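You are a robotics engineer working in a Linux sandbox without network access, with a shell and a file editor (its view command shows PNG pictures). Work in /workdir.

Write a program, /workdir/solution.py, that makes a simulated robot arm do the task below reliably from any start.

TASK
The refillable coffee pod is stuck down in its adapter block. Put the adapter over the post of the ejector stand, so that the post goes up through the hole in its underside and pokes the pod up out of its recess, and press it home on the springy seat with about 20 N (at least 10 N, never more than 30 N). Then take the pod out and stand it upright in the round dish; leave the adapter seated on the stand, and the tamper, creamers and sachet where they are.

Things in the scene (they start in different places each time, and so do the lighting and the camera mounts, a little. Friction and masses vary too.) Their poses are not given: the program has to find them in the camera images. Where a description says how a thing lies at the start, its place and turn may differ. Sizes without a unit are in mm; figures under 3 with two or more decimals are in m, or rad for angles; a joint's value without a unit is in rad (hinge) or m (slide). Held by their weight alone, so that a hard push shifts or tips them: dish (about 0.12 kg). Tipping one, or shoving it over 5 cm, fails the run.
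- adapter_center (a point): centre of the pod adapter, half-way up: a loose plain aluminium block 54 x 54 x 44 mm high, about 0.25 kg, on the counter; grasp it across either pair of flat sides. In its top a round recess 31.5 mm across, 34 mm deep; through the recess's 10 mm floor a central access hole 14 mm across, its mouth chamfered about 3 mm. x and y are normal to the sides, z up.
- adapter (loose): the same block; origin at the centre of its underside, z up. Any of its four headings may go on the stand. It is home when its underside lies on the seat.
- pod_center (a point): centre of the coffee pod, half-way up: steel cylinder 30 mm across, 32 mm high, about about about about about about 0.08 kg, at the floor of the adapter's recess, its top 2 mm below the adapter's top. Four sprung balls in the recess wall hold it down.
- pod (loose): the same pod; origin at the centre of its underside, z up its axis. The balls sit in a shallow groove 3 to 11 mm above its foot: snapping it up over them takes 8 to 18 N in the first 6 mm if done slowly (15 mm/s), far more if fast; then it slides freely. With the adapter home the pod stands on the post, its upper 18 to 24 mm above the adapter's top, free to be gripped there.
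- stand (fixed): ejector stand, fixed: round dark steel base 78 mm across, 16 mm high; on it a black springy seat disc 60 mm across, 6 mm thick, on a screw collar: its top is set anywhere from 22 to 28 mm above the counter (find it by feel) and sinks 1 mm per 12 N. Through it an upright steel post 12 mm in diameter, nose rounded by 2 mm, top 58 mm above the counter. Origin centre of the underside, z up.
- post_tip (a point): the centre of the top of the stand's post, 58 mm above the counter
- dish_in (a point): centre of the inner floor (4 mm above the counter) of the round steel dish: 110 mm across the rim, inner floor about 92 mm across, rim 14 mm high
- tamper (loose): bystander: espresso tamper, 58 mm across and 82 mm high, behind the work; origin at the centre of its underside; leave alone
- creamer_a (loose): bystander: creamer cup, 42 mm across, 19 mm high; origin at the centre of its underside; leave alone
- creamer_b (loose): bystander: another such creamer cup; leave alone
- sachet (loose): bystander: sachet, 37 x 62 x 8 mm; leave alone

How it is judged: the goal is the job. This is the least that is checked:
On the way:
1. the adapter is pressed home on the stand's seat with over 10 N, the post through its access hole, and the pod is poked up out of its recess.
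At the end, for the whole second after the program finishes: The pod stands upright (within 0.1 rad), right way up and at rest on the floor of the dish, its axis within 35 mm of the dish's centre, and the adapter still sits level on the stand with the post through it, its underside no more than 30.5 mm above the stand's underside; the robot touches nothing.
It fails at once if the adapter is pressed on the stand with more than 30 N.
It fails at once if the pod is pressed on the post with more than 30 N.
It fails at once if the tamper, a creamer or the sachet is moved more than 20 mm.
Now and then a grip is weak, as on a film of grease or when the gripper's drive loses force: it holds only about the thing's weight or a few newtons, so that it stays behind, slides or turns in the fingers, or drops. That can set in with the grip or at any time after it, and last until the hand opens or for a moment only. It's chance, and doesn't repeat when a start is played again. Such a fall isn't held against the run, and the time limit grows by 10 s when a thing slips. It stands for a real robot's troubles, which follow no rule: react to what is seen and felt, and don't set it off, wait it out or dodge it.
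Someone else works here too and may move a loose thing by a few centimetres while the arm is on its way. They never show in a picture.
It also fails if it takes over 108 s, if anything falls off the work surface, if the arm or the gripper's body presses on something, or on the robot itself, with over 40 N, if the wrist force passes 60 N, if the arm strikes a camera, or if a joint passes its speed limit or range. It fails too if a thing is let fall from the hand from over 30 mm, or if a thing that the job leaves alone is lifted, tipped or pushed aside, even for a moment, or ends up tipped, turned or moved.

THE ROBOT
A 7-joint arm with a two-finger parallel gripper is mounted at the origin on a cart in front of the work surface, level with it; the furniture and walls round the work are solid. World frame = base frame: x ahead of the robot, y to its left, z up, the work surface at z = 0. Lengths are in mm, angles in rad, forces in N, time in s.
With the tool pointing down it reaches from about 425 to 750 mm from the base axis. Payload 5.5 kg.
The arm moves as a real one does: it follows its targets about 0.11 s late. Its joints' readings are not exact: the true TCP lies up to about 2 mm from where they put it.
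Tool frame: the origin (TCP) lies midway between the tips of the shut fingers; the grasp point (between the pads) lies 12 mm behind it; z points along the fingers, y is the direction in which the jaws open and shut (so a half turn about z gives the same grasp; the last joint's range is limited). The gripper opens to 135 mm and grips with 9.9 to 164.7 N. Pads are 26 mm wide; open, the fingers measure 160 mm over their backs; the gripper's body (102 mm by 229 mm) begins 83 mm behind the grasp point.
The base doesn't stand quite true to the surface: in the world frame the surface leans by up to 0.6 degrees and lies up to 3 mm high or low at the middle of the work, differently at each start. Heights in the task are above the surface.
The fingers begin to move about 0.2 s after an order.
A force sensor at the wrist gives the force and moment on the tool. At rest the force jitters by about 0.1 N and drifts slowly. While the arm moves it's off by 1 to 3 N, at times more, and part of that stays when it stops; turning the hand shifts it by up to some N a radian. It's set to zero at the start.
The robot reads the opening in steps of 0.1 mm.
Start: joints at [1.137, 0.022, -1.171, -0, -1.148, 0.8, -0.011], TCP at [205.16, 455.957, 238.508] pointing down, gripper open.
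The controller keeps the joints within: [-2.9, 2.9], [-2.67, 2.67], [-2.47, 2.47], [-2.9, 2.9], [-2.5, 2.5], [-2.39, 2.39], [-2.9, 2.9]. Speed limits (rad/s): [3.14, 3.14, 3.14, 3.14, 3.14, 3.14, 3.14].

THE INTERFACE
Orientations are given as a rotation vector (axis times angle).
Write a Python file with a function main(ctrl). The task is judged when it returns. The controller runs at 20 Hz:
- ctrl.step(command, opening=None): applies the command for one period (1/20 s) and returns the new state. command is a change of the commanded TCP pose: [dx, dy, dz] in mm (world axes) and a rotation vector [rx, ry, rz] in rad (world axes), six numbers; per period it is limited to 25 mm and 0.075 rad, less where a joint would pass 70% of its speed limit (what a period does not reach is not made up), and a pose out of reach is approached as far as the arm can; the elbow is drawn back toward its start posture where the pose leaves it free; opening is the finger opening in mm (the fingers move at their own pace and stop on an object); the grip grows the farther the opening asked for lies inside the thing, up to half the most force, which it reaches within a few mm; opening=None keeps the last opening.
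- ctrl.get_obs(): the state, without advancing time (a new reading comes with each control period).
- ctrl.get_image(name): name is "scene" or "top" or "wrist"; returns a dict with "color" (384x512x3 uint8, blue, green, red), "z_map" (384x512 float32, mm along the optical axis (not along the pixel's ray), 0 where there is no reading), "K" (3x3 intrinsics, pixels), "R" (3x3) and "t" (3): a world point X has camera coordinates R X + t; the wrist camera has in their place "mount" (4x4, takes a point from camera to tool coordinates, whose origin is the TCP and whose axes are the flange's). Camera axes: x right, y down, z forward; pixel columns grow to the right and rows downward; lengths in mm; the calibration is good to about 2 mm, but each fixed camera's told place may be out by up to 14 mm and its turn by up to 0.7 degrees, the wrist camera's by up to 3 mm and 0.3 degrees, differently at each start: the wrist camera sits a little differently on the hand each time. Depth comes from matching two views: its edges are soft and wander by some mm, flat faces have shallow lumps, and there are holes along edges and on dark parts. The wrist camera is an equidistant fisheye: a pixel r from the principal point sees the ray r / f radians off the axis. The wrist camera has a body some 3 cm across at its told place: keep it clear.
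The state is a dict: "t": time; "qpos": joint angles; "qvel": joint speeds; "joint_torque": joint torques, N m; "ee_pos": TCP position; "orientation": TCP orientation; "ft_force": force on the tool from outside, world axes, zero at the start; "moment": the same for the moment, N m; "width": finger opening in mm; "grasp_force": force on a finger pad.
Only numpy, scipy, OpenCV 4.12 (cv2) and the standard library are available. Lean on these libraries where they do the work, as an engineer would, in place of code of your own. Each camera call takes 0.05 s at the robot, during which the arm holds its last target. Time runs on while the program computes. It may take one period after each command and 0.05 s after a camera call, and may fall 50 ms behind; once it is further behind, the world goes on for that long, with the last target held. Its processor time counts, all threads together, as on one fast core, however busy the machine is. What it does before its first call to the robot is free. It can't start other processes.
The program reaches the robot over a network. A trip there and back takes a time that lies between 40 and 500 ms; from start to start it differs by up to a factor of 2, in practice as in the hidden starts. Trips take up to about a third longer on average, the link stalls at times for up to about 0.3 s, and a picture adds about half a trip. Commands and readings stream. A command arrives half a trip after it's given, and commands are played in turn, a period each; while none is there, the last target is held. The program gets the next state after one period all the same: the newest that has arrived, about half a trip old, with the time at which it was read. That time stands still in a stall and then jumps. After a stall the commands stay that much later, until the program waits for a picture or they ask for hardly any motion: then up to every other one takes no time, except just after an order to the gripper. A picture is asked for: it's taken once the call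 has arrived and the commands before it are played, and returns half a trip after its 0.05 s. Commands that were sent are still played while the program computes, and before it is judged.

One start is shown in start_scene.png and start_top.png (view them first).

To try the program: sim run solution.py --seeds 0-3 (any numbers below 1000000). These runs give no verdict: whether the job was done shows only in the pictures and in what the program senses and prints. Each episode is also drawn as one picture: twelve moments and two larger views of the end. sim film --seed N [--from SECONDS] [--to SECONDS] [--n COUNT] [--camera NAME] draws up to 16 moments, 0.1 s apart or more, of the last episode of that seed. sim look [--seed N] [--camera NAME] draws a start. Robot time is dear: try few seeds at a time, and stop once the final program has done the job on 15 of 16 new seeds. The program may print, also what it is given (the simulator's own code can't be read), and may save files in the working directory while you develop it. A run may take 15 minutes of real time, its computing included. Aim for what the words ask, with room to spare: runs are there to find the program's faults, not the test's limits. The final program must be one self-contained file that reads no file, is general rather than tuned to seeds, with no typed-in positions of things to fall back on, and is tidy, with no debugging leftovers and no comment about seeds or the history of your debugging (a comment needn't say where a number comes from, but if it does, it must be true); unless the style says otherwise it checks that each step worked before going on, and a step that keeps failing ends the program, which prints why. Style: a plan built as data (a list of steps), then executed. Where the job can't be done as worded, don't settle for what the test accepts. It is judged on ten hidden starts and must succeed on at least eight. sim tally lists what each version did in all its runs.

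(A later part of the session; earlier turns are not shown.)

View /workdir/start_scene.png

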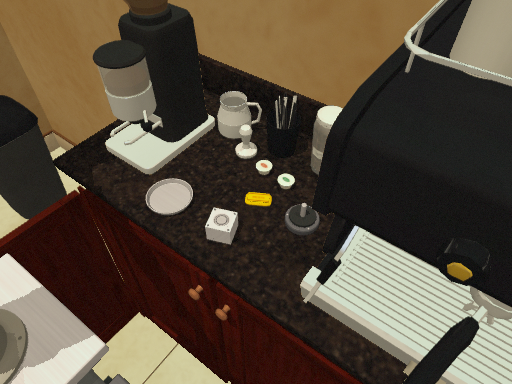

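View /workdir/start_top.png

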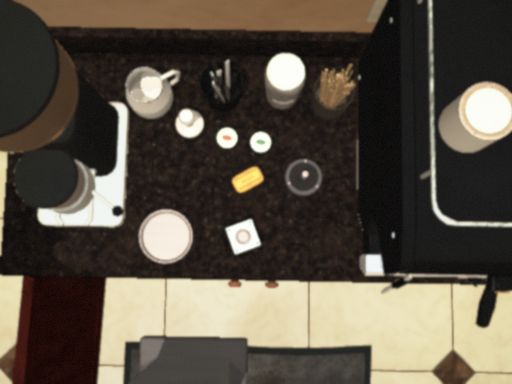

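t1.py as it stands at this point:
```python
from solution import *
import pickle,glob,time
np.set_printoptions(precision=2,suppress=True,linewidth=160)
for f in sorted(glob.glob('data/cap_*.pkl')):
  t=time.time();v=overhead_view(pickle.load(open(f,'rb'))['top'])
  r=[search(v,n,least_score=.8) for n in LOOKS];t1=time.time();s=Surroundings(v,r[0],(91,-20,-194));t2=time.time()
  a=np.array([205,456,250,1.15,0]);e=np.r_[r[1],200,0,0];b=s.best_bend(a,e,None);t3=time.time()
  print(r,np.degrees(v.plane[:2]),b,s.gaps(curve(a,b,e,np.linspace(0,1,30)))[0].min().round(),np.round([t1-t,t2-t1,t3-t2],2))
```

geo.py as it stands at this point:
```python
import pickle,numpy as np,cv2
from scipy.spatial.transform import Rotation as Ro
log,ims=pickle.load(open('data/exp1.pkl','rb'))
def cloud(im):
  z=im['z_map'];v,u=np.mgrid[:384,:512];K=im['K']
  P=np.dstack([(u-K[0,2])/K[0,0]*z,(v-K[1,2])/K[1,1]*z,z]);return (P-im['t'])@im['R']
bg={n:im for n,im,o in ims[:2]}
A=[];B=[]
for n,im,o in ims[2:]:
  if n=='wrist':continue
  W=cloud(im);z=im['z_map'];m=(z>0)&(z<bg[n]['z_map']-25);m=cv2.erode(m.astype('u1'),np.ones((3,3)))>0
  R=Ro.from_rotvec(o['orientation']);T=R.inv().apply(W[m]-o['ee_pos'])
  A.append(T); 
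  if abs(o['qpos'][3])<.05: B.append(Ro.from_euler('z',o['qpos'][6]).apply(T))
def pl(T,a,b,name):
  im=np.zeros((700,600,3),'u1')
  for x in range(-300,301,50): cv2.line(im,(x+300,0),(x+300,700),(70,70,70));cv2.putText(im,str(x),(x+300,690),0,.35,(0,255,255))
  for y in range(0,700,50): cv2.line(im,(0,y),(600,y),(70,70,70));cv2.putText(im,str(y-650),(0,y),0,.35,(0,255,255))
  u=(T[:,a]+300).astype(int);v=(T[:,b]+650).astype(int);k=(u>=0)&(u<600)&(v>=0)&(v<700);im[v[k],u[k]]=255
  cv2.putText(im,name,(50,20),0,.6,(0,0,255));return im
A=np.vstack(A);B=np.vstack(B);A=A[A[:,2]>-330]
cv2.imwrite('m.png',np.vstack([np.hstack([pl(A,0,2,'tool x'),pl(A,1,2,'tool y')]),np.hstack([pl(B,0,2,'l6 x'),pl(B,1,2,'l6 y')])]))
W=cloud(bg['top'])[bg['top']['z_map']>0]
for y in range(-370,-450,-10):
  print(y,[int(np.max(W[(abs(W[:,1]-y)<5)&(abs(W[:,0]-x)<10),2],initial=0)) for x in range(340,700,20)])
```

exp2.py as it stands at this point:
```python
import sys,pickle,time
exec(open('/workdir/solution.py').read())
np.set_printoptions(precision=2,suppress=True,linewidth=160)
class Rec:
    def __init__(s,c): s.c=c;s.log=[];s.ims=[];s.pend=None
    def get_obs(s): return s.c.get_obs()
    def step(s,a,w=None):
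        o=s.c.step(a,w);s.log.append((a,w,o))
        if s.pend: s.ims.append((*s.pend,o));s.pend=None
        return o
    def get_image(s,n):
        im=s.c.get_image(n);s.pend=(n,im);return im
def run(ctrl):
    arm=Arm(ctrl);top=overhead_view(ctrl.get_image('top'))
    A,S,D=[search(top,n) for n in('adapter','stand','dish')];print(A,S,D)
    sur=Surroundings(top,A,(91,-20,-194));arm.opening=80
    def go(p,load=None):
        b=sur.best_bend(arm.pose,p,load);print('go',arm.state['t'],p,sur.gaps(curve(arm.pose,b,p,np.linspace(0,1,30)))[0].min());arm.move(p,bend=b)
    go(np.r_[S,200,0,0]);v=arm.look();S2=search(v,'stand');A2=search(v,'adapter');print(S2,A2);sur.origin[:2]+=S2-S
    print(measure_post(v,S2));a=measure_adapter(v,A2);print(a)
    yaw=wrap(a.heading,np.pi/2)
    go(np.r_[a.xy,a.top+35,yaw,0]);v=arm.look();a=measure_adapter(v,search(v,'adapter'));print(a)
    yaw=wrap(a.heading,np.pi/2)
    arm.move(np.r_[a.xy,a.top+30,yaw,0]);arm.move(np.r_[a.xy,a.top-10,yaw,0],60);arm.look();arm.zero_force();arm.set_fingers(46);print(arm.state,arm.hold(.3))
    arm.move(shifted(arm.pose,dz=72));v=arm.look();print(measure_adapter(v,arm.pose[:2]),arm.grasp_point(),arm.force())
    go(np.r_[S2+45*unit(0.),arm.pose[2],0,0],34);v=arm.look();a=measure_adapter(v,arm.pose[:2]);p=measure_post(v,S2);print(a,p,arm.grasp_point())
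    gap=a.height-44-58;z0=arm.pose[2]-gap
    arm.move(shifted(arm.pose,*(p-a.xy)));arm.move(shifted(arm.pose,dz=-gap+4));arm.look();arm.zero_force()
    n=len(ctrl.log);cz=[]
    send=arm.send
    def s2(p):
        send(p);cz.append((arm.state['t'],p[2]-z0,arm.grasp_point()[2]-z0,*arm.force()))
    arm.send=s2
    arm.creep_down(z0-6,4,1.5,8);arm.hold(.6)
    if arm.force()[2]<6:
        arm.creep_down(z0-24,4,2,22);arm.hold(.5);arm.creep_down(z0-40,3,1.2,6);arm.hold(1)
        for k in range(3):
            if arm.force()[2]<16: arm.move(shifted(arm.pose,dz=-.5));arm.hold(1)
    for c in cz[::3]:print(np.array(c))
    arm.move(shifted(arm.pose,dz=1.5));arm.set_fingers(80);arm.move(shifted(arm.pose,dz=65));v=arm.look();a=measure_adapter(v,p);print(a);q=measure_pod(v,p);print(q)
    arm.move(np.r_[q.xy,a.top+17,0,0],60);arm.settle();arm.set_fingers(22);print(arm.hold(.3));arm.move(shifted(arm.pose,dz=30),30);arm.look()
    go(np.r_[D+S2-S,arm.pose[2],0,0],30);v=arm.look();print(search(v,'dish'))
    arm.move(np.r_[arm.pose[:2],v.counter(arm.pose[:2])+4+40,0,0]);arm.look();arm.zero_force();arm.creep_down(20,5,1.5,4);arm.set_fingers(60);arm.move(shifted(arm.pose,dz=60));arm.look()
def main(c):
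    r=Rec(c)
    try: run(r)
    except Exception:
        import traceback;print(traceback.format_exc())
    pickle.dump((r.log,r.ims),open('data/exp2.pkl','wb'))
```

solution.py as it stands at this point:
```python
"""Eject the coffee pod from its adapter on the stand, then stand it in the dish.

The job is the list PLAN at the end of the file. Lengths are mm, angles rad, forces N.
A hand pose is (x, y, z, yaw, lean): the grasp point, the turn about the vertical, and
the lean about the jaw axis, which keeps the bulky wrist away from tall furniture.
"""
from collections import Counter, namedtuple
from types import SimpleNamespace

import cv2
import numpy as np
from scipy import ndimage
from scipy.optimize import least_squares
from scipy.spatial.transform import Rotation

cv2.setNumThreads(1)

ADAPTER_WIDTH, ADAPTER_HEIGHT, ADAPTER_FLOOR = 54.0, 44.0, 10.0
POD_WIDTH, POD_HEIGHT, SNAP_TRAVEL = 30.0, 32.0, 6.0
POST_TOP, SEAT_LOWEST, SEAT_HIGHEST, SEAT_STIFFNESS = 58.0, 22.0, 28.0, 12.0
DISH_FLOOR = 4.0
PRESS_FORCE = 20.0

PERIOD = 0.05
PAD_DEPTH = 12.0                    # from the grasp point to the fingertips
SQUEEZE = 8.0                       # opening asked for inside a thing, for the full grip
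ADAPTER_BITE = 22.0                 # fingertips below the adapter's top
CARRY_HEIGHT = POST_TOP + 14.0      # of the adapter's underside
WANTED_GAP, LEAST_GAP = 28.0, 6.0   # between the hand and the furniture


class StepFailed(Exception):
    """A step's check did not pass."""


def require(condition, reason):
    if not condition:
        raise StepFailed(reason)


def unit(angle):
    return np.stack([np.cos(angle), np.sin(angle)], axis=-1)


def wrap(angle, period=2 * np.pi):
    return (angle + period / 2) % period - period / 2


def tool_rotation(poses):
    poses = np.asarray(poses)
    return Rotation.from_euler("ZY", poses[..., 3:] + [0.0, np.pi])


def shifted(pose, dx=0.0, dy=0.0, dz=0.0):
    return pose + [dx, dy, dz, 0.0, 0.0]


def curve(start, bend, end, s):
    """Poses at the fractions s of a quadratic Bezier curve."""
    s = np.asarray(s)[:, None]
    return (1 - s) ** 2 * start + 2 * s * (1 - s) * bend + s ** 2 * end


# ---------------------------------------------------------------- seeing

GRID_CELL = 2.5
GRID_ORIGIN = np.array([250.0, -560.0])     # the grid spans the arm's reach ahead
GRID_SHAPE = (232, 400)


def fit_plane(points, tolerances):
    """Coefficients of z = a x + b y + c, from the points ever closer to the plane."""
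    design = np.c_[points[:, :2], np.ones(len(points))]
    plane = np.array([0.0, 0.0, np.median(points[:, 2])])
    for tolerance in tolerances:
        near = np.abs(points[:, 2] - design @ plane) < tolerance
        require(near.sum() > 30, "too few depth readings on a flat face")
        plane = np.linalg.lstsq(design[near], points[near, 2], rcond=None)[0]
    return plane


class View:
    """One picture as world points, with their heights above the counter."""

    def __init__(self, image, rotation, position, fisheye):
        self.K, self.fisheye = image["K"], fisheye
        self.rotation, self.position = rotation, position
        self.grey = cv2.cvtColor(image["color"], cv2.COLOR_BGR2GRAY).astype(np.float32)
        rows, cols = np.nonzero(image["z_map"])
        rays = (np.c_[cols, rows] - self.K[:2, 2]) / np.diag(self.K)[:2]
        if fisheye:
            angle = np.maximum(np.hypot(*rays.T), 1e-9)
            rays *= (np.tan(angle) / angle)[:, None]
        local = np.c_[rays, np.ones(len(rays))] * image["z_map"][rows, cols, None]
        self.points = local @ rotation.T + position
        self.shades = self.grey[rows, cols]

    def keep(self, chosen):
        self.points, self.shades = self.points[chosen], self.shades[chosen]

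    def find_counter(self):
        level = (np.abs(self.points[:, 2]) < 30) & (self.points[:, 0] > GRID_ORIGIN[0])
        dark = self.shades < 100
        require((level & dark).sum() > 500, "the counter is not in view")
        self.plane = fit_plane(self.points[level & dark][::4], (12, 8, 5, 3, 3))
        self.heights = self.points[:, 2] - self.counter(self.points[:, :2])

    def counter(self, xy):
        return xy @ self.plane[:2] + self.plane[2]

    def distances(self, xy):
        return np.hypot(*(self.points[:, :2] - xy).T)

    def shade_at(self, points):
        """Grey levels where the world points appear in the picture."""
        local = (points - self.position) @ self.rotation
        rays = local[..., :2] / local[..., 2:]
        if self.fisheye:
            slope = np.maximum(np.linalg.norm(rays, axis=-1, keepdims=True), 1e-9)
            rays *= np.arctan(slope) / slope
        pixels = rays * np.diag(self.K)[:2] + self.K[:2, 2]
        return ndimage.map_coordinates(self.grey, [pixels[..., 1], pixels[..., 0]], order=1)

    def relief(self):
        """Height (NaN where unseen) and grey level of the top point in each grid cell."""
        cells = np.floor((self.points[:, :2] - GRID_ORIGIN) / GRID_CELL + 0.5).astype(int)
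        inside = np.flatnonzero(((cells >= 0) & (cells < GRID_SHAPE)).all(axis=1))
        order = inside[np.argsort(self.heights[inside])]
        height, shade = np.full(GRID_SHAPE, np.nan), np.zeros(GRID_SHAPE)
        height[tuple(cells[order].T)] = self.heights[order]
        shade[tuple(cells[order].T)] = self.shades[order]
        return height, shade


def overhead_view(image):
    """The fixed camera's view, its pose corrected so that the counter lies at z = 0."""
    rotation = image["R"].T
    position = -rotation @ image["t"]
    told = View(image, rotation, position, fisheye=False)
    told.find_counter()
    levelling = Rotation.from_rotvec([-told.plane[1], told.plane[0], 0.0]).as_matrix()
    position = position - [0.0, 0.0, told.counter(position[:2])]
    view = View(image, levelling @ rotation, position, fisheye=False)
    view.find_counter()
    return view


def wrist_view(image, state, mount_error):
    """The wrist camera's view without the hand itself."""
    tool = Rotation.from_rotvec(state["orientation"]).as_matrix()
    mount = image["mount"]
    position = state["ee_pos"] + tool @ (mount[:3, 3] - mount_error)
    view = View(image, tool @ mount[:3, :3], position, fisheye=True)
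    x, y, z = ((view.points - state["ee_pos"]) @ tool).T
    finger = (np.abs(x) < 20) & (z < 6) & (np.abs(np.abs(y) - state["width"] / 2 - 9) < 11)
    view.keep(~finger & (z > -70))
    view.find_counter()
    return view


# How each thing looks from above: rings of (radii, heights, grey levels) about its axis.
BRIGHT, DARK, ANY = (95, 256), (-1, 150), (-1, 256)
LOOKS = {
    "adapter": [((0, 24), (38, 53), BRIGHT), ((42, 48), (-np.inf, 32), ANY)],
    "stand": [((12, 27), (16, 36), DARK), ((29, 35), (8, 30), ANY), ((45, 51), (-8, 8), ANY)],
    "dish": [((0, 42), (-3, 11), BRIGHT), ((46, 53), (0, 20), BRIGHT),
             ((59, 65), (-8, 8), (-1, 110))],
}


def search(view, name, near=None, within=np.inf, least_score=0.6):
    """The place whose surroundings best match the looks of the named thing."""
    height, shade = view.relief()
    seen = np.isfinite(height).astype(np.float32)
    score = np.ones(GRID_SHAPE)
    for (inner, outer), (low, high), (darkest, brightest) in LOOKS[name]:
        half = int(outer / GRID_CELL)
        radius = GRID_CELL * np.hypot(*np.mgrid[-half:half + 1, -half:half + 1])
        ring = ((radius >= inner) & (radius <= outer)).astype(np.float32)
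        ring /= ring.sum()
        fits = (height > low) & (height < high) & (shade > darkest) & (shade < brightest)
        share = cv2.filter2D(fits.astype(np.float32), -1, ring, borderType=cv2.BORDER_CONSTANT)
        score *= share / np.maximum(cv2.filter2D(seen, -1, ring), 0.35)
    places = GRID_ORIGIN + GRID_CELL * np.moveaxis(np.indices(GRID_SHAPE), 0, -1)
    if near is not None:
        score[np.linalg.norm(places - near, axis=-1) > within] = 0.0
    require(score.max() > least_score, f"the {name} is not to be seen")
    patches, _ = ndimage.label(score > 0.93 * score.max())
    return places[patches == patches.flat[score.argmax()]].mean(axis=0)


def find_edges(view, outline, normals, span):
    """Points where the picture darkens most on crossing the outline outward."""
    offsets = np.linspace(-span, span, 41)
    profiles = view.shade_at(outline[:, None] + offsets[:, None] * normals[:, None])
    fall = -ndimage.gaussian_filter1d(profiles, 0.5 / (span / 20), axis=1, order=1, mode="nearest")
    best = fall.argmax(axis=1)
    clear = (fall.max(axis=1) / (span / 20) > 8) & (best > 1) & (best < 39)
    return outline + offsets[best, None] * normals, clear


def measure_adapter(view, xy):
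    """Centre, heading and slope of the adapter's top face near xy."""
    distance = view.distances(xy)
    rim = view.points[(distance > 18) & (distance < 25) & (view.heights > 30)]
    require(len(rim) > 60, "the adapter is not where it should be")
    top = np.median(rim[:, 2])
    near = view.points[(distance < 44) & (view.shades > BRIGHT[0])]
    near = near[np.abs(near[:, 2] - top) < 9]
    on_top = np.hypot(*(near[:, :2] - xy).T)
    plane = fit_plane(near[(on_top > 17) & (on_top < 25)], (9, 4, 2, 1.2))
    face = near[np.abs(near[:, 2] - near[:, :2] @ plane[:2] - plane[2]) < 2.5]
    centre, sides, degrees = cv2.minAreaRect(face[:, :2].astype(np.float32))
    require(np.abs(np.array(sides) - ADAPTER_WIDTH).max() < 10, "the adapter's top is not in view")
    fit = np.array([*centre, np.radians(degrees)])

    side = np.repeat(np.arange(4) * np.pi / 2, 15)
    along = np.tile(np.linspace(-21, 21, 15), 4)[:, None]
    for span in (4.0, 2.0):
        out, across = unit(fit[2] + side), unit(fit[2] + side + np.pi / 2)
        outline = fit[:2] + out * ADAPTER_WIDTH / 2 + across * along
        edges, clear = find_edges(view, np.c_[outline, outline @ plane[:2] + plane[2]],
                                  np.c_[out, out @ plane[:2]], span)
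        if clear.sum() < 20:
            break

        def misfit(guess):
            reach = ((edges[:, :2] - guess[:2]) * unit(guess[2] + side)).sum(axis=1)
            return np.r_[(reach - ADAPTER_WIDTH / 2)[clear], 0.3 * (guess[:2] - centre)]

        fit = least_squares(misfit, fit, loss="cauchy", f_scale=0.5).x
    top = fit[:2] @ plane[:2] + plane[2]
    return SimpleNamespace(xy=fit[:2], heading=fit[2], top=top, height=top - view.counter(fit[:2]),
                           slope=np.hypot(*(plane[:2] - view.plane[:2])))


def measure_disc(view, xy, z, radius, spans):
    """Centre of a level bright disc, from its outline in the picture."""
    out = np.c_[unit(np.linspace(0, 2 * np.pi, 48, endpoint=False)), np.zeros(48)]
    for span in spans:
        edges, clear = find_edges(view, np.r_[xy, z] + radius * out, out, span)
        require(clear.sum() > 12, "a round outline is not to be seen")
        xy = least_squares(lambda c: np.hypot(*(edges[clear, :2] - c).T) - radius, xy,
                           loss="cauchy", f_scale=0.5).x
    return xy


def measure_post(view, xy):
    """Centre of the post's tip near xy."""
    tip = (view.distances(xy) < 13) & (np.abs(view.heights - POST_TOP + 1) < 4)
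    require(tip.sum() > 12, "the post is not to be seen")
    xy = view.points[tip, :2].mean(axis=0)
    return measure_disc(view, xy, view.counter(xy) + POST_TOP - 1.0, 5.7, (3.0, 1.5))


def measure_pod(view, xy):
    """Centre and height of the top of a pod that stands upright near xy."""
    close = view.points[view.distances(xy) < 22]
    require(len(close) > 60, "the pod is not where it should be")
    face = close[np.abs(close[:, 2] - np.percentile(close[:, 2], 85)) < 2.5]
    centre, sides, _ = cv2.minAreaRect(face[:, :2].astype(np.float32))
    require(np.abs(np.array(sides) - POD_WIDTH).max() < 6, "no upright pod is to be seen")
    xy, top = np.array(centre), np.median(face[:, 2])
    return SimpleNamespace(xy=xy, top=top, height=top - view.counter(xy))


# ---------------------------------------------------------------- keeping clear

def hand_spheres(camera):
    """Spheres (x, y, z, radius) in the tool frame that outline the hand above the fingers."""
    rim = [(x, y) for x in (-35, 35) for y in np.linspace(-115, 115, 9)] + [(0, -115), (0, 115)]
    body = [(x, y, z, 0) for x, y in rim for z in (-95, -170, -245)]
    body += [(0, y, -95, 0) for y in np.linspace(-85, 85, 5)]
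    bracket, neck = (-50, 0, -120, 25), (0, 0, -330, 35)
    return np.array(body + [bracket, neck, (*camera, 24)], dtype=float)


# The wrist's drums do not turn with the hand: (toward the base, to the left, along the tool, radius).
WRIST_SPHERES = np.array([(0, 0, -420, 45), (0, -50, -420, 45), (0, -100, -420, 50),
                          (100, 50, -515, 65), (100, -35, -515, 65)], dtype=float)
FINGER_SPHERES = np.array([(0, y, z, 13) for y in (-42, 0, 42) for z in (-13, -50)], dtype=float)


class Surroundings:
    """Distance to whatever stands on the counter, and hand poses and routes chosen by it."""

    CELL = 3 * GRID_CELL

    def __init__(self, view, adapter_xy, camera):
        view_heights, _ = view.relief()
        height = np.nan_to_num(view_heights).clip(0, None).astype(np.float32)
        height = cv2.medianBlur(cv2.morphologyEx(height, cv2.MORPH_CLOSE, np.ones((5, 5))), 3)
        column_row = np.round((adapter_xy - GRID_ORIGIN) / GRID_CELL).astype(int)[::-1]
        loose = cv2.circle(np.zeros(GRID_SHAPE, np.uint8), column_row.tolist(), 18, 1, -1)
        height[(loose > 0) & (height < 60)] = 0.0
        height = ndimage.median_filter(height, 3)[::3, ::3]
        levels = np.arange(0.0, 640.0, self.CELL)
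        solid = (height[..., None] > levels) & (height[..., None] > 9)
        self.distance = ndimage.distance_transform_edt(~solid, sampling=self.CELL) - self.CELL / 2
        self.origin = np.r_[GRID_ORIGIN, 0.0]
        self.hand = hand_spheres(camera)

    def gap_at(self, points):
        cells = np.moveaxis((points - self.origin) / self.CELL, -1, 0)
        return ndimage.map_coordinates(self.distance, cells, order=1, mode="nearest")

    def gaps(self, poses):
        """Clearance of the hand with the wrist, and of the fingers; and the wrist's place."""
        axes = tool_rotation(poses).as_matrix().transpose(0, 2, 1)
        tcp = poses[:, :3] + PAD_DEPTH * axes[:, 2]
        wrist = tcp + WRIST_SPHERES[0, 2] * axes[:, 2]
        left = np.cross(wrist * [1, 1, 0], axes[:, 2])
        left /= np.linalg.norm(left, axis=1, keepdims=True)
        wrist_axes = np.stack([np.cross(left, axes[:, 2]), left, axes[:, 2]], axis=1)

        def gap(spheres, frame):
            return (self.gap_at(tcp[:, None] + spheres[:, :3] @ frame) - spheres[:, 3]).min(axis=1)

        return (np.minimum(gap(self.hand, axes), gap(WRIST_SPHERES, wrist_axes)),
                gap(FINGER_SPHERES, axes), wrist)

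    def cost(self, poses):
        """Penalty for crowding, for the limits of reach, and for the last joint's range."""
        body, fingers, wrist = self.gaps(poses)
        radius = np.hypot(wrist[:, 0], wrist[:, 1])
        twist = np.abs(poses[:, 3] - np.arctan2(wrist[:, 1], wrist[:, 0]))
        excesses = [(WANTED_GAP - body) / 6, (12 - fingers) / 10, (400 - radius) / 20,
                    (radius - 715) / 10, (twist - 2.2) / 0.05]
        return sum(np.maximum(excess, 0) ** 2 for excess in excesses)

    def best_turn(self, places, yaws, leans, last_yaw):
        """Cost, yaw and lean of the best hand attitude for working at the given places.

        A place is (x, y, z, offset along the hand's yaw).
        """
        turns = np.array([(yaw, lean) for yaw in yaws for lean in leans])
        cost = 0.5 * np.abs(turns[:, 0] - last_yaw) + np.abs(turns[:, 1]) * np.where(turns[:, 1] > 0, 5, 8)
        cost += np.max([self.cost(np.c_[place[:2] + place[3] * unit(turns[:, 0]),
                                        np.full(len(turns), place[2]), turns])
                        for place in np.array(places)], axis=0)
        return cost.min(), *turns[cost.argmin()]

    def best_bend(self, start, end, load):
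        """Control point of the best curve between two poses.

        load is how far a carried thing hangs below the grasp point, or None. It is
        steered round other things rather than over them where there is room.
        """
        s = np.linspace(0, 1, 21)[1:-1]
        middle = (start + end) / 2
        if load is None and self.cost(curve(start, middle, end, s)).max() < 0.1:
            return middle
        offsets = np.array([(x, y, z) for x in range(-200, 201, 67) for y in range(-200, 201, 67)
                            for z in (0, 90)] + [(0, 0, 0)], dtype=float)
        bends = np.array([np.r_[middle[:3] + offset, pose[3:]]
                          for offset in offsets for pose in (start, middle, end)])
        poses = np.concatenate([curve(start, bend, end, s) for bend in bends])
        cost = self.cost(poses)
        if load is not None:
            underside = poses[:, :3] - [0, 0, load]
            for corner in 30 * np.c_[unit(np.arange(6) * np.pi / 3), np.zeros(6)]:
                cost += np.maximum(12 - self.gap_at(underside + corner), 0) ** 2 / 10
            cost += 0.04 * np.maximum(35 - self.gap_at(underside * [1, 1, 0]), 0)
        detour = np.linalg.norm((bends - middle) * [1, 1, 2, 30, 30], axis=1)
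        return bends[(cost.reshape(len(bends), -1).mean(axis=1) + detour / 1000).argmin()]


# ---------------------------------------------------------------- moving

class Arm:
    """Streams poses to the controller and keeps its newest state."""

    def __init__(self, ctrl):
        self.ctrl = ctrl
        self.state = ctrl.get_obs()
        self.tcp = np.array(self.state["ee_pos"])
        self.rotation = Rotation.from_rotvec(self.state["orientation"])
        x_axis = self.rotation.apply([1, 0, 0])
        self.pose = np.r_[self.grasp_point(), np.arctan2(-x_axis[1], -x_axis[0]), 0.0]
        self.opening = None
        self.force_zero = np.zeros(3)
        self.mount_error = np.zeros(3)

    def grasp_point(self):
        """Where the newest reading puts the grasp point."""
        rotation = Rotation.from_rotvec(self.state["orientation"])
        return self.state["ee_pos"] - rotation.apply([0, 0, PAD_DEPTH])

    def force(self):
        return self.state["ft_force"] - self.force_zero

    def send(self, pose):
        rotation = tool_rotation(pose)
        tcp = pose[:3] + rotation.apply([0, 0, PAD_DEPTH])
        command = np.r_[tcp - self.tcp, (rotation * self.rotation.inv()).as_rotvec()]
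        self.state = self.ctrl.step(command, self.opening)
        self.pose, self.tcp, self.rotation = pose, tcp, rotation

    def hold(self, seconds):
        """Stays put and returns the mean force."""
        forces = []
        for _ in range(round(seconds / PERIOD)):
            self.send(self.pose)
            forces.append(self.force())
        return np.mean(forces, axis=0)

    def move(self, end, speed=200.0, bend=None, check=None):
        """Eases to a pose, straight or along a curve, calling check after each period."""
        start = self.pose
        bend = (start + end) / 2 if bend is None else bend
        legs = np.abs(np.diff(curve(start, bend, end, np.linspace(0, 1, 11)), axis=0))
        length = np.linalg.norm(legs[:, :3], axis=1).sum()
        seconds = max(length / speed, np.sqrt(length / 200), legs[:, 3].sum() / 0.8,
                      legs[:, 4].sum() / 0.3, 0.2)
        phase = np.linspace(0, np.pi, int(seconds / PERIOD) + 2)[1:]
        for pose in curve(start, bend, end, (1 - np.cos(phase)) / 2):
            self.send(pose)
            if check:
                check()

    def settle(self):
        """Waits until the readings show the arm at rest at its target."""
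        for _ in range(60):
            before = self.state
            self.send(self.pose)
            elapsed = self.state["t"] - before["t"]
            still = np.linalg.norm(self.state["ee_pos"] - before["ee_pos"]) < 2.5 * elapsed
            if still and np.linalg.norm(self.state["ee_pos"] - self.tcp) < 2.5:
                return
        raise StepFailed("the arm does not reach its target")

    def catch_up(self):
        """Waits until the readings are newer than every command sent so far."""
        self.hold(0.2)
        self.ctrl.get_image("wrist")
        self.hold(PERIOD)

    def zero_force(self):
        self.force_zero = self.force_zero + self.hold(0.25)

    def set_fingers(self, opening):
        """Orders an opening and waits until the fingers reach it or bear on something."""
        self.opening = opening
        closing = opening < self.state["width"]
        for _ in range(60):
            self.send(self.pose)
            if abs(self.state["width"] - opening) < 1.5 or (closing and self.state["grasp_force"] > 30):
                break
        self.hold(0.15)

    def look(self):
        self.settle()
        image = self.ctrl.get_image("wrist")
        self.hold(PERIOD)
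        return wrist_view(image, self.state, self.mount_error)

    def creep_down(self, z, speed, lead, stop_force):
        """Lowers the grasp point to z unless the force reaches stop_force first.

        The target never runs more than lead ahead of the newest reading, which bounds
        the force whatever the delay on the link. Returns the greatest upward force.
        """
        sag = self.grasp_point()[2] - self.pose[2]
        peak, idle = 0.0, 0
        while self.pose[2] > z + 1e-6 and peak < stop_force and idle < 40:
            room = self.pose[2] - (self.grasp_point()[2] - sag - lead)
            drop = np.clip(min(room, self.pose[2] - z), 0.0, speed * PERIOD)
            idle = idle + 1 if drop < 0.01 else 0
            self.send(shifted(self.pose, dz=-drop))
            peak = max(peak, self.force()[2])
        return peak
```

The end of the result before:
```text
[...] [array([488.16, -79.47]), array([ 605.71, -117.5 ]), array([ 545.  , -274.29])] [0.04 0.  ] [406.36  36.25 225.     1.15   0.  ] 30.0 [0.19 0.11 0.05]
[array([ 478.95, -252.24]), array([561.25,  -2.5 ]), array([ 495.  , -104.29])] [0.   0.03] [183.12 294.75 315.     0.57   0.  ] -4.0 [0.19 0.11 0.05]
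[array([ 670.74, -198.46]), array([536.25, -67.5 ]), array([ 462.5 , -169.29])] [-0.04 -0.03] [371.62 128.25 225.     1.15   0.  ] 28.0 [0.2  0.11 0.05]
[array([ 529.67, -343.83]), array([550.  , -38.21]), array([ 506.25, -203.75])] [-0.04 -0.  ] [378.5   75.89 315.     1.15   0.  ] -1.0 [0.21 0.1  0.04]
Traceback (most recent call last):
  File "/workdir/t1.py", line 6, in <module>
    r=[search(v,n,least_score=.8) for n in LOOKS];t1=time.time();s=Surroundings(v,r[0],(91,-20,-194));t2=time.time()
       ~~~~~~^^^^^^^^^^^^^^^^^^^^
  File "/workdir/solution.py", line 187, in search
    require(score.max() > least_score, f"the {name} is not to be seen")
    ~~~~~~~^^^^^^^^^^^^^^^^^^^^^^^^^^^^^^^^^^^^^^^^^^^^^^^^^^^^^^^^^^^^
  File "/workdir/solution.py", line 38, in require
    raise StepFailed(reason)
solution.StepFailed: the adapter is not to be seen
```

```bash
cd /workdir; python3 - <<'E'
s=open('solution.py').read()
s=s.replace('((0, 24), (38, 53), BRIGHT)','((0, 23), (34, 53), BRIGHT)').replace('(-np.inf, 32), ANY','(-np.inf, 30), ANY')
s=s.replace('''    def best_bend(''','''    def viewpoint(self, xy, z, last_yaw):
        """A roomy upright pose from which the wrist camera sees the place xy."""
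        poses = np.array([(*(xy + ahead * unit(yaw) + aside * unit(yaw + np.pi / 2)), z, yaw, 0.0)
                          for yaw in np.arange(-2.2, 2.0, 0.2)
                          for ahead in (40, 80, 120) for aside in (-80, -40, 0, 40, 80)])
        room = np.minimum(self.gaps(poses)[0], 2 * WANTED_GAP)
        cost = self.cost(poses) - room / 10 + 0.5 * np.abs(poses[:, 3] - last_yaw)
        return poses[(cost + np.linalg.norm(poses[:, :2] - xy, axis=1) / 100).argmin()]

    def best_bend(''')
open('solution.py','w').write(s)
E
sed -i 's/e=np.r_\[r\[1\],200,0,0\]/e=s.viewpoint(r[1],200,0)/; s/least_score=.8/least_score=.7/' t1.py
cat >> t1.py <<'E'
  a=measure_adapter(v,r[0]);print('    ',e,a.xy,round(a.heading,2),round(a.height,1))
  yaws=wrap(a.heading,np.pi/2)+np.pi/2*np.arange(-2,3);Y=np.arange(-2.6,2.2,.1)
  for lean in (0,.15,.3,.45,-.15,-.3):
    c=s.best_turn([(*a.xy,34,0),(*a.xy,106,0)],yaws,[lean],0);d=s.best_turn([(*r[1],56,0),(*r[1],106,45)],Y,[lean],c[1])
    if c[0]+d[0]<6 or lean==0:print('       ',np.array(c),np.array(d),s.gaps(np.array([[*a.xy,34,*c[1:]],[*r[1],56,*d[1:]]]))[:2])
E
python3 t1.py
```

```text
[array([ 594.92, -273.28]), array([ 476.67, -255.28]), array([ 505.71, -117.5 ])] [0.05 0.03] [424.46 124.94 225.     0.68   0.  ] 50.0 [0.21 0.11 0.05]
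     [ 507.92 -208.13  200.      0.2     0.  ] [ 591.97 -275.77] 0.41 40.6
        [102.44   0.41   0.  ] [18.69  0.4   0.  ] (array([-32.67,   2.63]), array([52.13,  3.07]))
        [ 3.05 -1.16 -0.15] [ 2.02 -1.2  -0.15] (array([21.24, 53.37]), array([40.7 ,  3.05]))
[array([557.5 , -72.04]), array([ 442.22, -179.17]), array([ 642.19, -142.81])] [ 0.03 -0.01] [411.61 139.42 225.     0.58   0.  ] 57.0 [0.18 0.13 0.05]
     [ 482.22 -179.17  200.      0.      0.  ] [556.73 -72.37] 1.01 43.5
        [ 0.28 -0.56  0.  ] [ 0.78 -0.6   0.  ] (array([30.43, 89.48]), array([33.47,  3.28]))
        [ 1.2  -0.56  0.15] [ 1.53 -0.6   0.15] (array([25.52, 50.14]), array([33.39,  3.25]))
        [ 2.57 -2.13  0.3 ] [ 2.28 -2.1   0.3 ] (array([67.52, 43.33]), array([16.45,  3.27]))
        [ 1.48 -0.56 -0.15] [ 1.98 -0.6  -0.15] (array([30.42, 97.91]), array([33.54,  3.3 ]))
[array([490., -80.]), array([ 605.71, -117.5 ]), array([ 545.  , -274.29])] [0.04 0.  ] [426.36 -30.75 225.     1.15   0.  ] 37.0 [0.18 0.12 0.05]
     [ 645.71 -117.5   200.      0.      0.  ] [490.25 -82.63] 1.19 39.6
        [0.59 1.19 0.  ] [0.86 1.2  0.  ] (array([55.14, 49.49]), array([30.15,  2.75]))
        [1.34 1.19 0.15] [1.76 1.5  0.15] (array([41.26, 30.92]), array([30.13,  2.77]))
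        [ 2.   -0.38  0.3 ] [ 3.32 -2.3   0.3 ] (array([24.64, 56.16]), array([20.8 ,  2.73]))
        [ 1.79  1.19 -0.15] [ 2.06  1.2  -0.15] (array([70.47, 50.46]), array([30.15,  2.75]))
[array([ 479.83, -252.67]), array([561.25,  -2.5 ]), array([ 495.  , -104.29])] [0.   0.03] [455.91 -17.71 315.     1.15   0.  ] 17.0 [0.22 0.11 0.05]
Traceback (most recent call last):
  File "/workdir/t1.py", line 9, in <module>
    a=measure_adapter(v,r[0]);print('    ',e,a.xy,round(a.heading,2),round(a.height,1))
  File "/workdir/solution.py", line 214, in measure_adapter
    require(np.abs(np.array(sides) - ADAPTER_WIDTH).max() < 10, "the adapter's top is not in view")
    ~~~~~~~^^^^^^^^^^^^^^^^^^^^^^^^^^^^^^^^^^^^^^^^^^^^^^^^^^^^^^^^^^^^^^^^^^^^^^^^^^^^^^^^^^^^^^^^
  File "/workdir/solution.py", line 38, in require
    raise StepFailed(reason)
solution.StepFailed: the adapter's top is not in view
```

```bash
cd /workdir; python3 - <<'E'
s=open('solution.py').read()
s=s.replace('''def measure_adapter(''','''def adapter_heading(view, xy):
    """Rough heading of an adapter on the counter, good enough to plan the approach."""
    face = (view.distances(xy) < 44) & (np.abs(view.heights - ADAPTER_HEIGHT) < 14)
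    face &= view.shades > BRIGHT[0]
    return np.radians(cv2.minAreaRect(view.points[face, :2].astype(np.float32))[2])


def measure_adapter(''')
open('solution.py','w').write(s)
E
sed -i 's/a=measure_adapter(v,r\[0\]);/a=SimpleNamespace(xy=r[0],heading=adapter_heading(v,r[0]),height=0);/' t1.py; python3 t1.py
cat >> kin.py <<'E'
X=best.x.reshape(7,6)
def axis(q,j):
    Rm=Ro.identity();p=np.zeros(3)
    for i in range(j):
        w=X[i,:3]/np.linalg.norm(X[i,:3]);c=X[i,3:]*100;r=Ro.from_rotvec((q[i]-q0[i])*w);p=p+Rm.apply(c-r.apply(c));Rm=Rm*r
    return Rm.apply(X[j,:3])
for n,im,o in ims:
    if n=='wrist':
        z=Ro.from_rotvec(o['orientation']).apply([0,0,1]);w=o['ee_pos']-420*z;l=np.cross(w*[1,1,0],z);print(axis(o['qpos'],5),l/np.linalg.norm(l))
E
python3 kin.py | tail -7
```

```text
[array([ 594.92, -273.28]), array([ 476.67, -255.28]), array([ 505.71, -117.5 ])] [0.05 0.03] [424.46 124.94 225.     0.68   0.  ] 50.0 [0.21 0.12 0.06]
     [ 507.92 -208.13  200.      0.2     0.  ] [ 594.92 -273.28] 0.43 0
        [94.96  0.43  0.  ] [18.69  0.4   0.  ] (array([-30.4 ,   2.63]), array([54.54,  3.07]))
[array([557.5 , -72.04]), array([ 442.22, -179.17]), array([ 642.19, -142.81])] [ 0.03 -0.01] [411.61 139.42 225.     0.58   0.  ] 57.0 [0.18 0.11 0.05]
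     [ 482.22 -179.17  200.      0.      0.  ] [557.5  -72.04] 0.96 0
        [ 0.31 -0.61  0.  ] [ 0.77 -0.6   0.  ] (array([27.9 , 89.48]), array([31.72,  3.28]))
        [ 1.1  -0.61  0.15] [ 1.52 -0.6   0.15] (array([26.69, 50.14]), array([31.65,  3.25]))
        [ 1.96 -0.61  0.3 ] [ 2.38 -0.4   0.3 ] (array([25.62, 30.4 ]), array([31.5 ,  3.19]))
        [ 1.51 -0.61 -0.15] [ 1.96 -0.6  -0.15] (array([27.93, 97.91]), array([31.79,  3.3 ]))
[array([490., -80.]), array([ 605.71, -117.5 ]), array([ 545.  , -274.29])] [0.04 0.  ] [426.36 -30.75 225.     1.15   0.  ] 37.0 [0.17 0.1  0.05]
     [ 645.71 -117.5   200.      0.      0.  ] [490. -80.] 1.17 0
        [0.59 1.17 0.  ] [0.87 1.2  0.  ] (array([52.9 , 49.49]), array([31.01,  2.75]))
        [1.34 1.17 0.15] [1.77 1.5  0.15] (array([39.26, 30.92]), array([30.99,  2.77]))
        [ 2.02 -0.4   0.3 ] [ 3.31 -2.3   0.3 ] (array([24.59, 56.16]), array([19.52,  2.73]))
        [ 1.79  1.17 -0.15] [ 2.07  1.2  -0.15] (array([68.08, 50.46]), array([31.01,  2.75]))
[array([ 479.83, -252.67]), array([561.25,  -2.5 ]), array([ 495.  , -104.29])] [0.   0.03] [455.91 -17.71 315.     1.15   0.  ] 17.0 [0.2  0.11 0.06]
     [570.82 -91.43 200.    -1.     0.  ] [ 479.83 -252.67] 0.08 0
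        [11.6   0.08  0.  ] [28.74  0.1   0.  ] (array([ 7.6 , -3.75]), array([24.06,  3.47]))
[array([ 670.05, -198.64]), array([536.25, -67.5 ]), array([ 462.5 , -169.29])] [-0.04 -0.03] [391.63 108.25 225.     1.15   0.  ] 34.0 [0.19 0.13 0.05]
     [ 576.25 -107.5   200.      0.      0.  ] [ 670.05 -198.64] 0.72 0
        [25.02 -0.85  0.  ] [ 0.81 -0.8   0.  ] (array([-1.76, 42.29]), array([30.7 ,  3.15]))
[array([ 530.  , -344.27]), array([550.  , -38.21]), array([ 506.25, -203.75])] [-0.04 -0.  ] [398.5  102.89 225.     1.15   0.  ] 22.0 [0.21 0.11 0.06]
     [ 590.   -118.21  200.      0.      0.  ] [ 530.   -344.27] 0.8 0
        [186.03  -0.77   0.  ] [ 1.3 -1.4  0. ] (array([-53.75,  25.82]), array([18.97,  2.75]))
[array([ 432.14, -342.32]), array([660.42, -57.08]), array([ 496.25, -121.25])] [ 0.   -0.01] [386.71 -20.54 225.     1.15   0.  ] 21.0 [0.18 0.1  0.05]
     [700.42 -97.08 200.     0.     0.  ] [ 432.14 -342.32] 0.76 0
        [76.49 -0.81  0.  ] [ 1.73 -0.8   0.  ] (array([-24.25,  22.18]), array([6.92, 3.15]))
[array([ 436.73, -360.  ]), array([603.75, -20.  ]), array([464.69, -87.19])] [0.01 0.01] [390.61 -24.22 315.     1.15   0.  ] 27.0 [0.18 0.1  0.06]
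     [ 574.23 -104.43  200.     -0.8     0.  ] [ 436.73 -360.  ] 0.35 0
        [116.39  -1.22   0.  ] [15.55 -1.1   0.  ] (array([-36.56,   5.04]), array([18.81,  2.75]))
[array([ 455.11, -252.61]), array([450.31, -69.69]), array([ 607.81, -115.31])] [0.04 0.01] [347.66 193.16 225.     0.58   0.  ] 31.0 [0.19 0.09 0.01]
     [490.31 -69.69 200.     0.     0.  ] [ 455.11 -252.61] 1.13 0
        [ 9.49 -0.44  0.  ] [ 1.02 -0.9   0.  ] (array([ 9.73, 32.77]), array([61.77,  3.13]))
        [1.32 1.13 0.15] [1.55 1.1  0.15] (array([56.83, 47.37]), array([39.64,  3.14]))
        [2.07 1.13 0.3 ] [2.57 1.7  0.3 ] (array([77.03, 45.25]), array([39.53,  3.13]))
        [ 1.42 -0.44 -0.15] [ 2.2  -0.3  -0.15] (array([32.66, 26.18]), array([61.92,  3.12]))
[array([ 452.02, -234.62]), array([ 579.72, -224.17]), array([487.92, -94.58])] [-0.01  0.01] [412.36 135.92 225.     0.58   0.  ] 37.0 [0.17 0.1  0.01]
     [ 619.72 -184.17  200.      0.      0.  ] [ 452.02 -234.62] 1.26 0
        [ 6.45 -0.31  0.  ] [ 5.22 -0.3   0.  ] (array([12.95, 18.31]), array([51.27, -4.16]))
        [1.38 1.26 0.15] [3.4  1.3  0.15] (array([59.25, 47.41]), array([40.8 , -4.22]))
        [ 1.35 -0.31 -0.15] [ 3.81 -0.3  -0.15] (array([32.84, 35.25]), array([51.23, -4.14]))
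[array([ 433.09, -258.75]), array([ 546., -222.]), array([558.21, -40.  ])] [0. 0.] [395.5  117.   225.     0.58   0.  ] 41.0 [0.23 0.12 0.01]
     [ 586. -222.  200.    0.    0.] [ 433.09 -258.75] 0.43 0
        [1.99 0.43 0.  ] [0.75 0.4  0.  ] (array([20.01, 44.04]), array([36.07,  3.42]))
        [0.96 0.43 0.15] [1.5  0.4  0.15] (array([33.67, 67.  ]), array([35.94,  3.44]))
        [1.71 0.43 0.3 ] [2.25 0.4  0.3 ] (array([39.2 , 74.86]), array([35.81,  3.43]))
        [ 1.77 -1.14 -0.15] [ 1.96 -1.1  -0.15] (array([74.8 , 92.78]), array([13.62,  3.4 ]))
[array([ 481.29, -143.48]), array([ 470.28, -274.17]), array([545.31, -39.69])] [ 0.   -0.02] [425.64 131.92 225.     0.58   0.  ] 37.0 [0.23 0.11 0.05]
     [ 510.28 -194.17  200.      0.      0.  ] [ 481.29 -143.48] 1.28 0
        [ 0.15 -0.29  0.  ] [47.46 -0.3   0.  ] (array([ 76.95, -13.04]), array([28.25,  3.81]))
        [ 0.9  -0.29  0.15] [2.07 1.   0.15] (array([72.3 , 28.76]), array([28.19,  3.81]))
        [ 1.65 -0.29  0.3 ] [2.77 0.9  0.3 ] (array([67.14, 31.12]), array([28.11,  3.77]))
        [ 2.4  -0.29  0.45] [3.48 0.8  0.45] (array([43.31, 32.75]), array([28.02,  3.71]))
[0.321 0.947 0.   ] [0.309 0.951 0.   ]
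[0.28 0.96 0.  ] [0.269 0.963 0.   ]
[0.279 0.96  0.002] [0.269 0.963 0.002]
[-0.026  0.932 -0.361] [-0.021  0.932 -0.362]
[0.279 0.96  0.   ] [0.269 0.963 0.   ]
[-0.066  0.918 -0.391] [-0.045  0.919 -0.391]
[ 0.44   0.898 -0.   ] [ 0.429  0.903 -0.   ]
```

```bash
cd /workdir; python3 - <<'E'
s=open('solution.py').read()
s=s.replace('''        return (np.minimum(gap(self.hand, axes), gap(WRIST_SPHERES, wrist_axes)),
                gap(FINGER_SPHERES, axes), wrist)''','''        twist = np.arccos((left * axes[:, 1]).sum(axis=1).clip(-1, 1))
        return (np.minimum(gap(self.hand, axes), gap(WRIST_SPHERES, wrist_axes)),
                gap(FINGER_SPHERES, axes), np.hypot(wrist[:, 0], wrist[:, 1]), twist)''')
s=s.replace('''        body, fingers, wrist = self.gaps(poses)
        radius = np.hypot(wrist[:, 0], wrist[:, 1])
        twist = np.abs(poses[:, 3] - np.arctan2(wrist[:, 1], wrist[:, 0]))
''','''        body, fingers, radius, twist = self.gaps(poses)
''').replace('(twist - 2.2) / 0.05]','(twist - 2.5) / 0.05]').replace('(400 - radius) / 20','(380 - radius) / 20')
open('solution.py','w').write(s)
E
cat > t2.py <<'E'
from solution import *
import pickle,glob,time
np.set_printoptions(precision=2,suppress=True,linewidth=160)
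for f in sorted(glob.glob('data/cap_*.pkl')):
  v=overhead_view(pickle.load(open(f,'rb'))['top'])
  r=[search(v,n,least_score=.7) for n in LOOKS];s=Surroundings(v,r[0],(91,-20,-194))
  h=adapter_heading(v,r[0]);print(r[0],round(h,2),'wall',s.gap_at(np.array([[*r[0],z] for z in(130,300)])),'stand wall',s.gap_at(np.array([[*r[1],200]])))
  for off in (0,np.pi/4):
    yaws=wrap(h+off,np.pi/2)+np.pi/2*np.arange(-2,2);Y=np.arange(-2.9,2.5,.1);R=[]
    for lean in np.arange(-.5,.61,.1):
      c=s.best_turn([(*r[0],34,0),(*r[0],106,0)],yaws,[lean],0);d=s.best_turn([(*r[1],56,0),(*r[1],106,45)],Y,[lean],c[1])
      R.append((c[0]+d[0]*(off==0),c,d))
    _,c,d=min(R);print('       ',np.array(c),np.array(d),s.gaps(np.array([[*r[0],34,*c[1:]],[*r[1],56,*d[1:]]])))
log,ims=pickle.load(open('data/exp1.pkl','rb'))
P=np.vstack([wrist_view(im,o,np.zeros(3)).points for n,im,o in ims if n=='wrist'])
for z in range(20,340,20):print(z,[int(np.percentile(np.r_[-500,P[(abs(P[:,2]-z)<10)&(abs(P[:,0]-x)<10)&(P[:,1]<-365),1]],97)) for x in range(360,700,20)])
v=wrist_view(*ims[5][1:],np.zeros(3));print(measure_adapter(v,search(v,'adapter')))
E
python3 t2.py
```

```text
[ 594.92 -273.28] 0.43 wall [110.47 110.47] stand wall [128.47]
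        [3.15 2.   0.3 ] [2.31 2.   0.3 ] (array([23.16, 82.65]), array([36.89,  3.  ]), array([568.55, 450.67]), array([2.27, 2.31]))
        [6.65 1.22 0.2 ] [1.81 1.2  0.2 ] (array([14.53, 47.8 ]), array([34.48,  3.06]), array([653.46, 537.01]), array([1.52, 1.54]))
[557.5  -72.04] 0.96 wall [102.88 147.68] stand wall [158.81]
        [ 0.31 -0.61 -0.  ] [ 0.77 -0.6  -0.  ] (array([27.9 , 89.48]), array([31.72,  3.28]), array([562.14, 477.14]), array([0.49, 0.22]))
        [ 0.7 -1.4 -0. ] [ 0.76 -1.4  -0.  ] (array([31.43, 89.48]), array([33.25,  3.28]), array([562.14, 477.14]), array([1.27, 1.02]))
[490. -80.] 1.17 wall [123.97 181.49] stand wall [158.26]
        [ 0.59  1.17 -0.  ] [ 0.87  1.2  -0.  ] (array([52.9 , 49.49]), array([31.01,  2.75]), array([496.49, 617.01]), array([1.33, 1.39]))
        [ 0.59 -1.19 -0.  ] [ 0.86 -1.2  -0.  ] (array([73.95, 52.91]), array([43.36,  2.75]), array([496.49, 617.01]), array([1.02, 1.01]))
[ 479.83 -252.67] 0.08 wall [127.1  146.08] stand wall [79.69]
        [1.82 1.65 0.2 ] [ 3.38 -1.4   0.2 ] (array([70.76, 25.89]), array([21.8 ,  3.44]), array([503.79, 580.9 ]), array([1.99, 1.26]))
        [0.93 0.86 0.1 ] [10.49 -1.3   0.1 ] (array([36.13, 10.84]), array([12.84,  3.46]), array([552.75, 573.67]), array([1.28, 1.23]))
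[ 670.05 -198.64] 0.72 wall [ 63.96 150.42] stand wall [138.48]
        [ 6.68 -0.85 -0.2 ] [ 2.41 -0.8  -0.2 ] (array([15.05, 35.01]), array([30.7 ,  3.12]), array([631.56, 479.87]), array([0.64, 0.79]))
        [ 2.45 -0.06 -0.3 ] [ 3.41 -0.5  -0.3 ] (array([27.15, 30.67]), array([17.63,  3.1 ]), array([582.04, 430.55]), array([0.29, 0.5 ]))
[ 530.   -344.27] 0.8 wall [61.98 61.98] stand wall [108.58]
        [29.9  0.8  0.3] [ 3.31 -1.1   0.3 ] (array([-3.75, 29.36]), array([19.81,  2.73]), array([666.36, 621.99]), array([1.21, 0.89]))
        [3.   1.58 0.4 ] [ 4.16 -1.    0.4 ] (array([25.25, 27.48]), array([48.92,  2.71]), array([559.89, 658.67]), array([1.89, 0.78]))
[ 432.14 -342.32] 0.76 wall [48.93 48.93] stand wall [130.83]
        [ 6.96 -0.81 -0.5 ] [ 5.6  0.8 -0.5] (array([21.47, 48.8 ]), array([7.26, 3.09]), array([358.58, 560.08]), array([0.24, 1.21]))
        [3.27 1.55 0.5 ] [ 5.22 -2.3   0.5 ] (array([31.86, 45.17]), array([30.86,  3.09]), array([460.63, 567.61]), array([1.84, 1.89]))
[ 436.73 -360.  ] 0.35 wall [46.25 46.25] stand wall [78.75]
        [3.46 1.92 0.5 ] [ 5.27 -1.9   0.5 ] (array([34.5 , 45.78]), array([19.26,  2.72]), array([409.4 , 578.12]), array([2.3 , 1.54]))
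        [8.89 1.14 0.6 ] [ 5.49 -2.1   0.6 ] (array([14.15, 34.75]), array([15.01,  2.67]), array([554.65, 534.33]), array([1.44, 1.66]))
[ 455.11 -252.61] 1.13 wall [140.69 146.14] stand wall [145.33]
        [1.07 1.13 0.1 ] [1.3 1.1 0.1] (array([42.76, 52.5 ]), array([39.68,  3.14]), array([519.42, 469.98]), array([1.56, 1.17]))
        [1.17 0.34 0.2 ] [1.81 0.3  0.2 ] (array([31.89, 29.74]), array([68.8 ,  3.13]), array([577.15, 529.73]), array([0.76, 0.39]))
[ 452.02 -234.62] 1.26 wall [141.79 149.13] stand wall [150.41]
        [1.13 1.26 0.1 ] [3.14 1.3  0.1 ] (array([47.11, 47.6 ]), array([40.82, -4.2 ]), array([504.03, 618.89]), array([1.66, 1.6 ]))
        [0.77 0.48 0.1 ] [3.14 0.5  0.1 ] (array([26.85, 36.63]), array([56.44, -4.2 ]), array([533.87, 648.6 ]), array([0.89, 0.82]))
[ 433.09 -258.75] 0.43 wall [126.78 147.5 ] stand wall [158.83]
        [0.71 0.43 0.1 ] [1.25 0.4  0.1 ] (array([29.49, 57.69]), array([35.99,  3.43]), array([528.69, 618.86]), array([0.91, 0.74]))
        [ 0.98 -0.36 -0.1 ] [ 1.56 -0.4  -0.1 ] (array([30.47, 60.89]), array([17.35,  3.4 ]), array([464.5 , 548.68]), array([0.2 , 0.01]))
[ 481.29 -143.48] 1.28 wall [136.09 243.71] stand wall [112.86]
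        [ 1.15 -0.29  0.2 ] [2.32 1.   0.2 ] (array([70.77, 32.46]), array([28.16,  3.8 ]), array([583.28, 553.8 ]), array([0.  , 1.38]))
        [ 0.25  0.49 -0.  ] [47.46  0.5  -0.  ] (array([ 82.31, -13.04]), array([49.58,  3.81]), array([502.22, 544.36]), array([0.78, 1.03]))
20 [-502, -366, -367, -380, -386, -369, -366, -396, -366, -416, -417, -414, -413, -371, -377, -389, -391]
40 [-500, -425, -366, -365, -365, -365, -405, -383, -408, -404, -403, -402, -368, -372, -384, -402, -403]
60 [-500, -424, -398, -365, -365, -402, -403, -398, -393, -392, -392, -392, -391, -392, -391, -392, -391]
80 [-491, -424, -397, -396, -403, -402, -402, -392, -391, -391, -391, -391, -390, -391, -390, -391, -390]
100 [-467, -444, -396, -397, -403, -402, -393, -392, -392, -391, -391, -391, -391, -392, -391, -391, -390]
120 [-451, -394, -397, -398, -403, -397, -392, -392, -393, -391, -390, -389, -391, -392, -390, -390, -390]
140 [-440, -366, -398, -398, -404, -394, -393, -393, -392, -391, -391, -391, -391, -391, -391, -391, -392]
160 [-423, -439, -501, -441, -440, -394, -393, -392, -391, -391, -390, -391, -390, -391, -391, -391, -391]
180 [-424, -432, -494, -500, -500, -394, -393, -392, -391, -391, -389, -391, -391, -391, -392, -390, -390]
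200 [-429, -431, -484, -500, -500, -500, -392, -389, -381, -392, -383, -391, -391, -391, -391, -391, -391]
220 [-500, -431, -465, -500, -500, -500, -393, -383, -500, -391, -375, -500, -391, -392, -391, -391, -391]
240 [-500, -433, -500, -500, -500, -500, -392, -388, -500, -500, -368, -500, -500, -390, -390, -391, -392]
260 [-500, -500, -500, -500, -438, -397, -392, -385, -500, -500, -500, -500, -500, -500, -391, -390, -500]
280 [-500, -500, -500, -500, -393, -392, -392, -387, -500, -500, -500, -500, -500, -500, -500, -500, -500]
300 [-500, -500, -500, -500, -394, -392, -382, -390, -500, -500, -500, -500, -500, -500, -500, -500, -500]
320 [-500, -500, -500, -500, -500, -395, -392, -384, -500, -500, -500, -500, -500, -500, -500, -500, -500]
namespace(xy=array([ 430.79, -347.52]), heading=np.float64(0.6652432987672947), top=np.float64(49.15831336957531), height=np.float64(44.00899664419278), slope=np.float64(0.008691396697384416))
```

```bash
cd /workdir; sed -i 's/go(np.r_\[D+S2-S,/go(np.r_[D+S2-S-[25,0],/; s/go(np.r_\[S,200,0,0\])/go(sur.viewpoint(S,200,0))/; s/A2=search(v,.adapter.);print(S2,A2)/A2=A+S2-S;print(S2,A2)/; s/print(measure_post(v,S2));a=measure_adapter(v,A2)/print(measure_post(v,S2));go(sur.viewpoint(A2,150,0));v=arm.look();a=measure_adapter(v,search(v,"adapter"))/' exp2.py; sim run exp2.py --seeds 0
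```

```text
seed 0: ran (10.04 s, 0.33 s of it while the program computed)
  peaks (forces smoothed over 0.04 s; joint_speed as a share of its limit): {'wrist_N': 2.15, 'joint_speed': 0.41}
  printed:
    [556.25 -71.25] [ 439.29 -177.5 ] [ 641.25 -142.5 ]
    go 0.0 [ 479.29 -177.5   200.      0.      0.  ] 82.1171456006102
    [ 432.78 -171.81] [549.74 -65.56]
    [ 432.26 -172.08]
    go 4.8667 [ 589.74 -105.56  150.      0.      0.  ] 55.07965761528283
    namespace(xy=array([544.93, -63.24]), heading=np.float64(0.9913800881642992), top=np.float64(50.94840251876062), height=np.float64(43.56669045507293), slope=np.float64(0.004196428545266322))
    go 6.65 [544.93 -63.24  85.95  -0.58   0.  ] 30.634238297085247
    Traceback (most recent call last):
      File "/workdir/exp2.py", line 46, in main
        try: run(r)
             ~~~^^^
      File "/workdir/exp2.py", line 22, in run
        go(np.r_[a.xy,a.top+35,yaw,0]);v=arm.look();a=measure_adapter(v,search(v,'adapter'));print(a)
                                                      ~~~~~~~~~~~~~~~^^^^^^^^^^^^^^^^^^^^^^^
      File "<string>", line 221, in measure_adapter
      File "<string>", line 38, in require
    program.StepFailed: the adapter's top is not in view
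seed 0 drawn, picture: /workdir/pics/film_14_0.png
1 run
```

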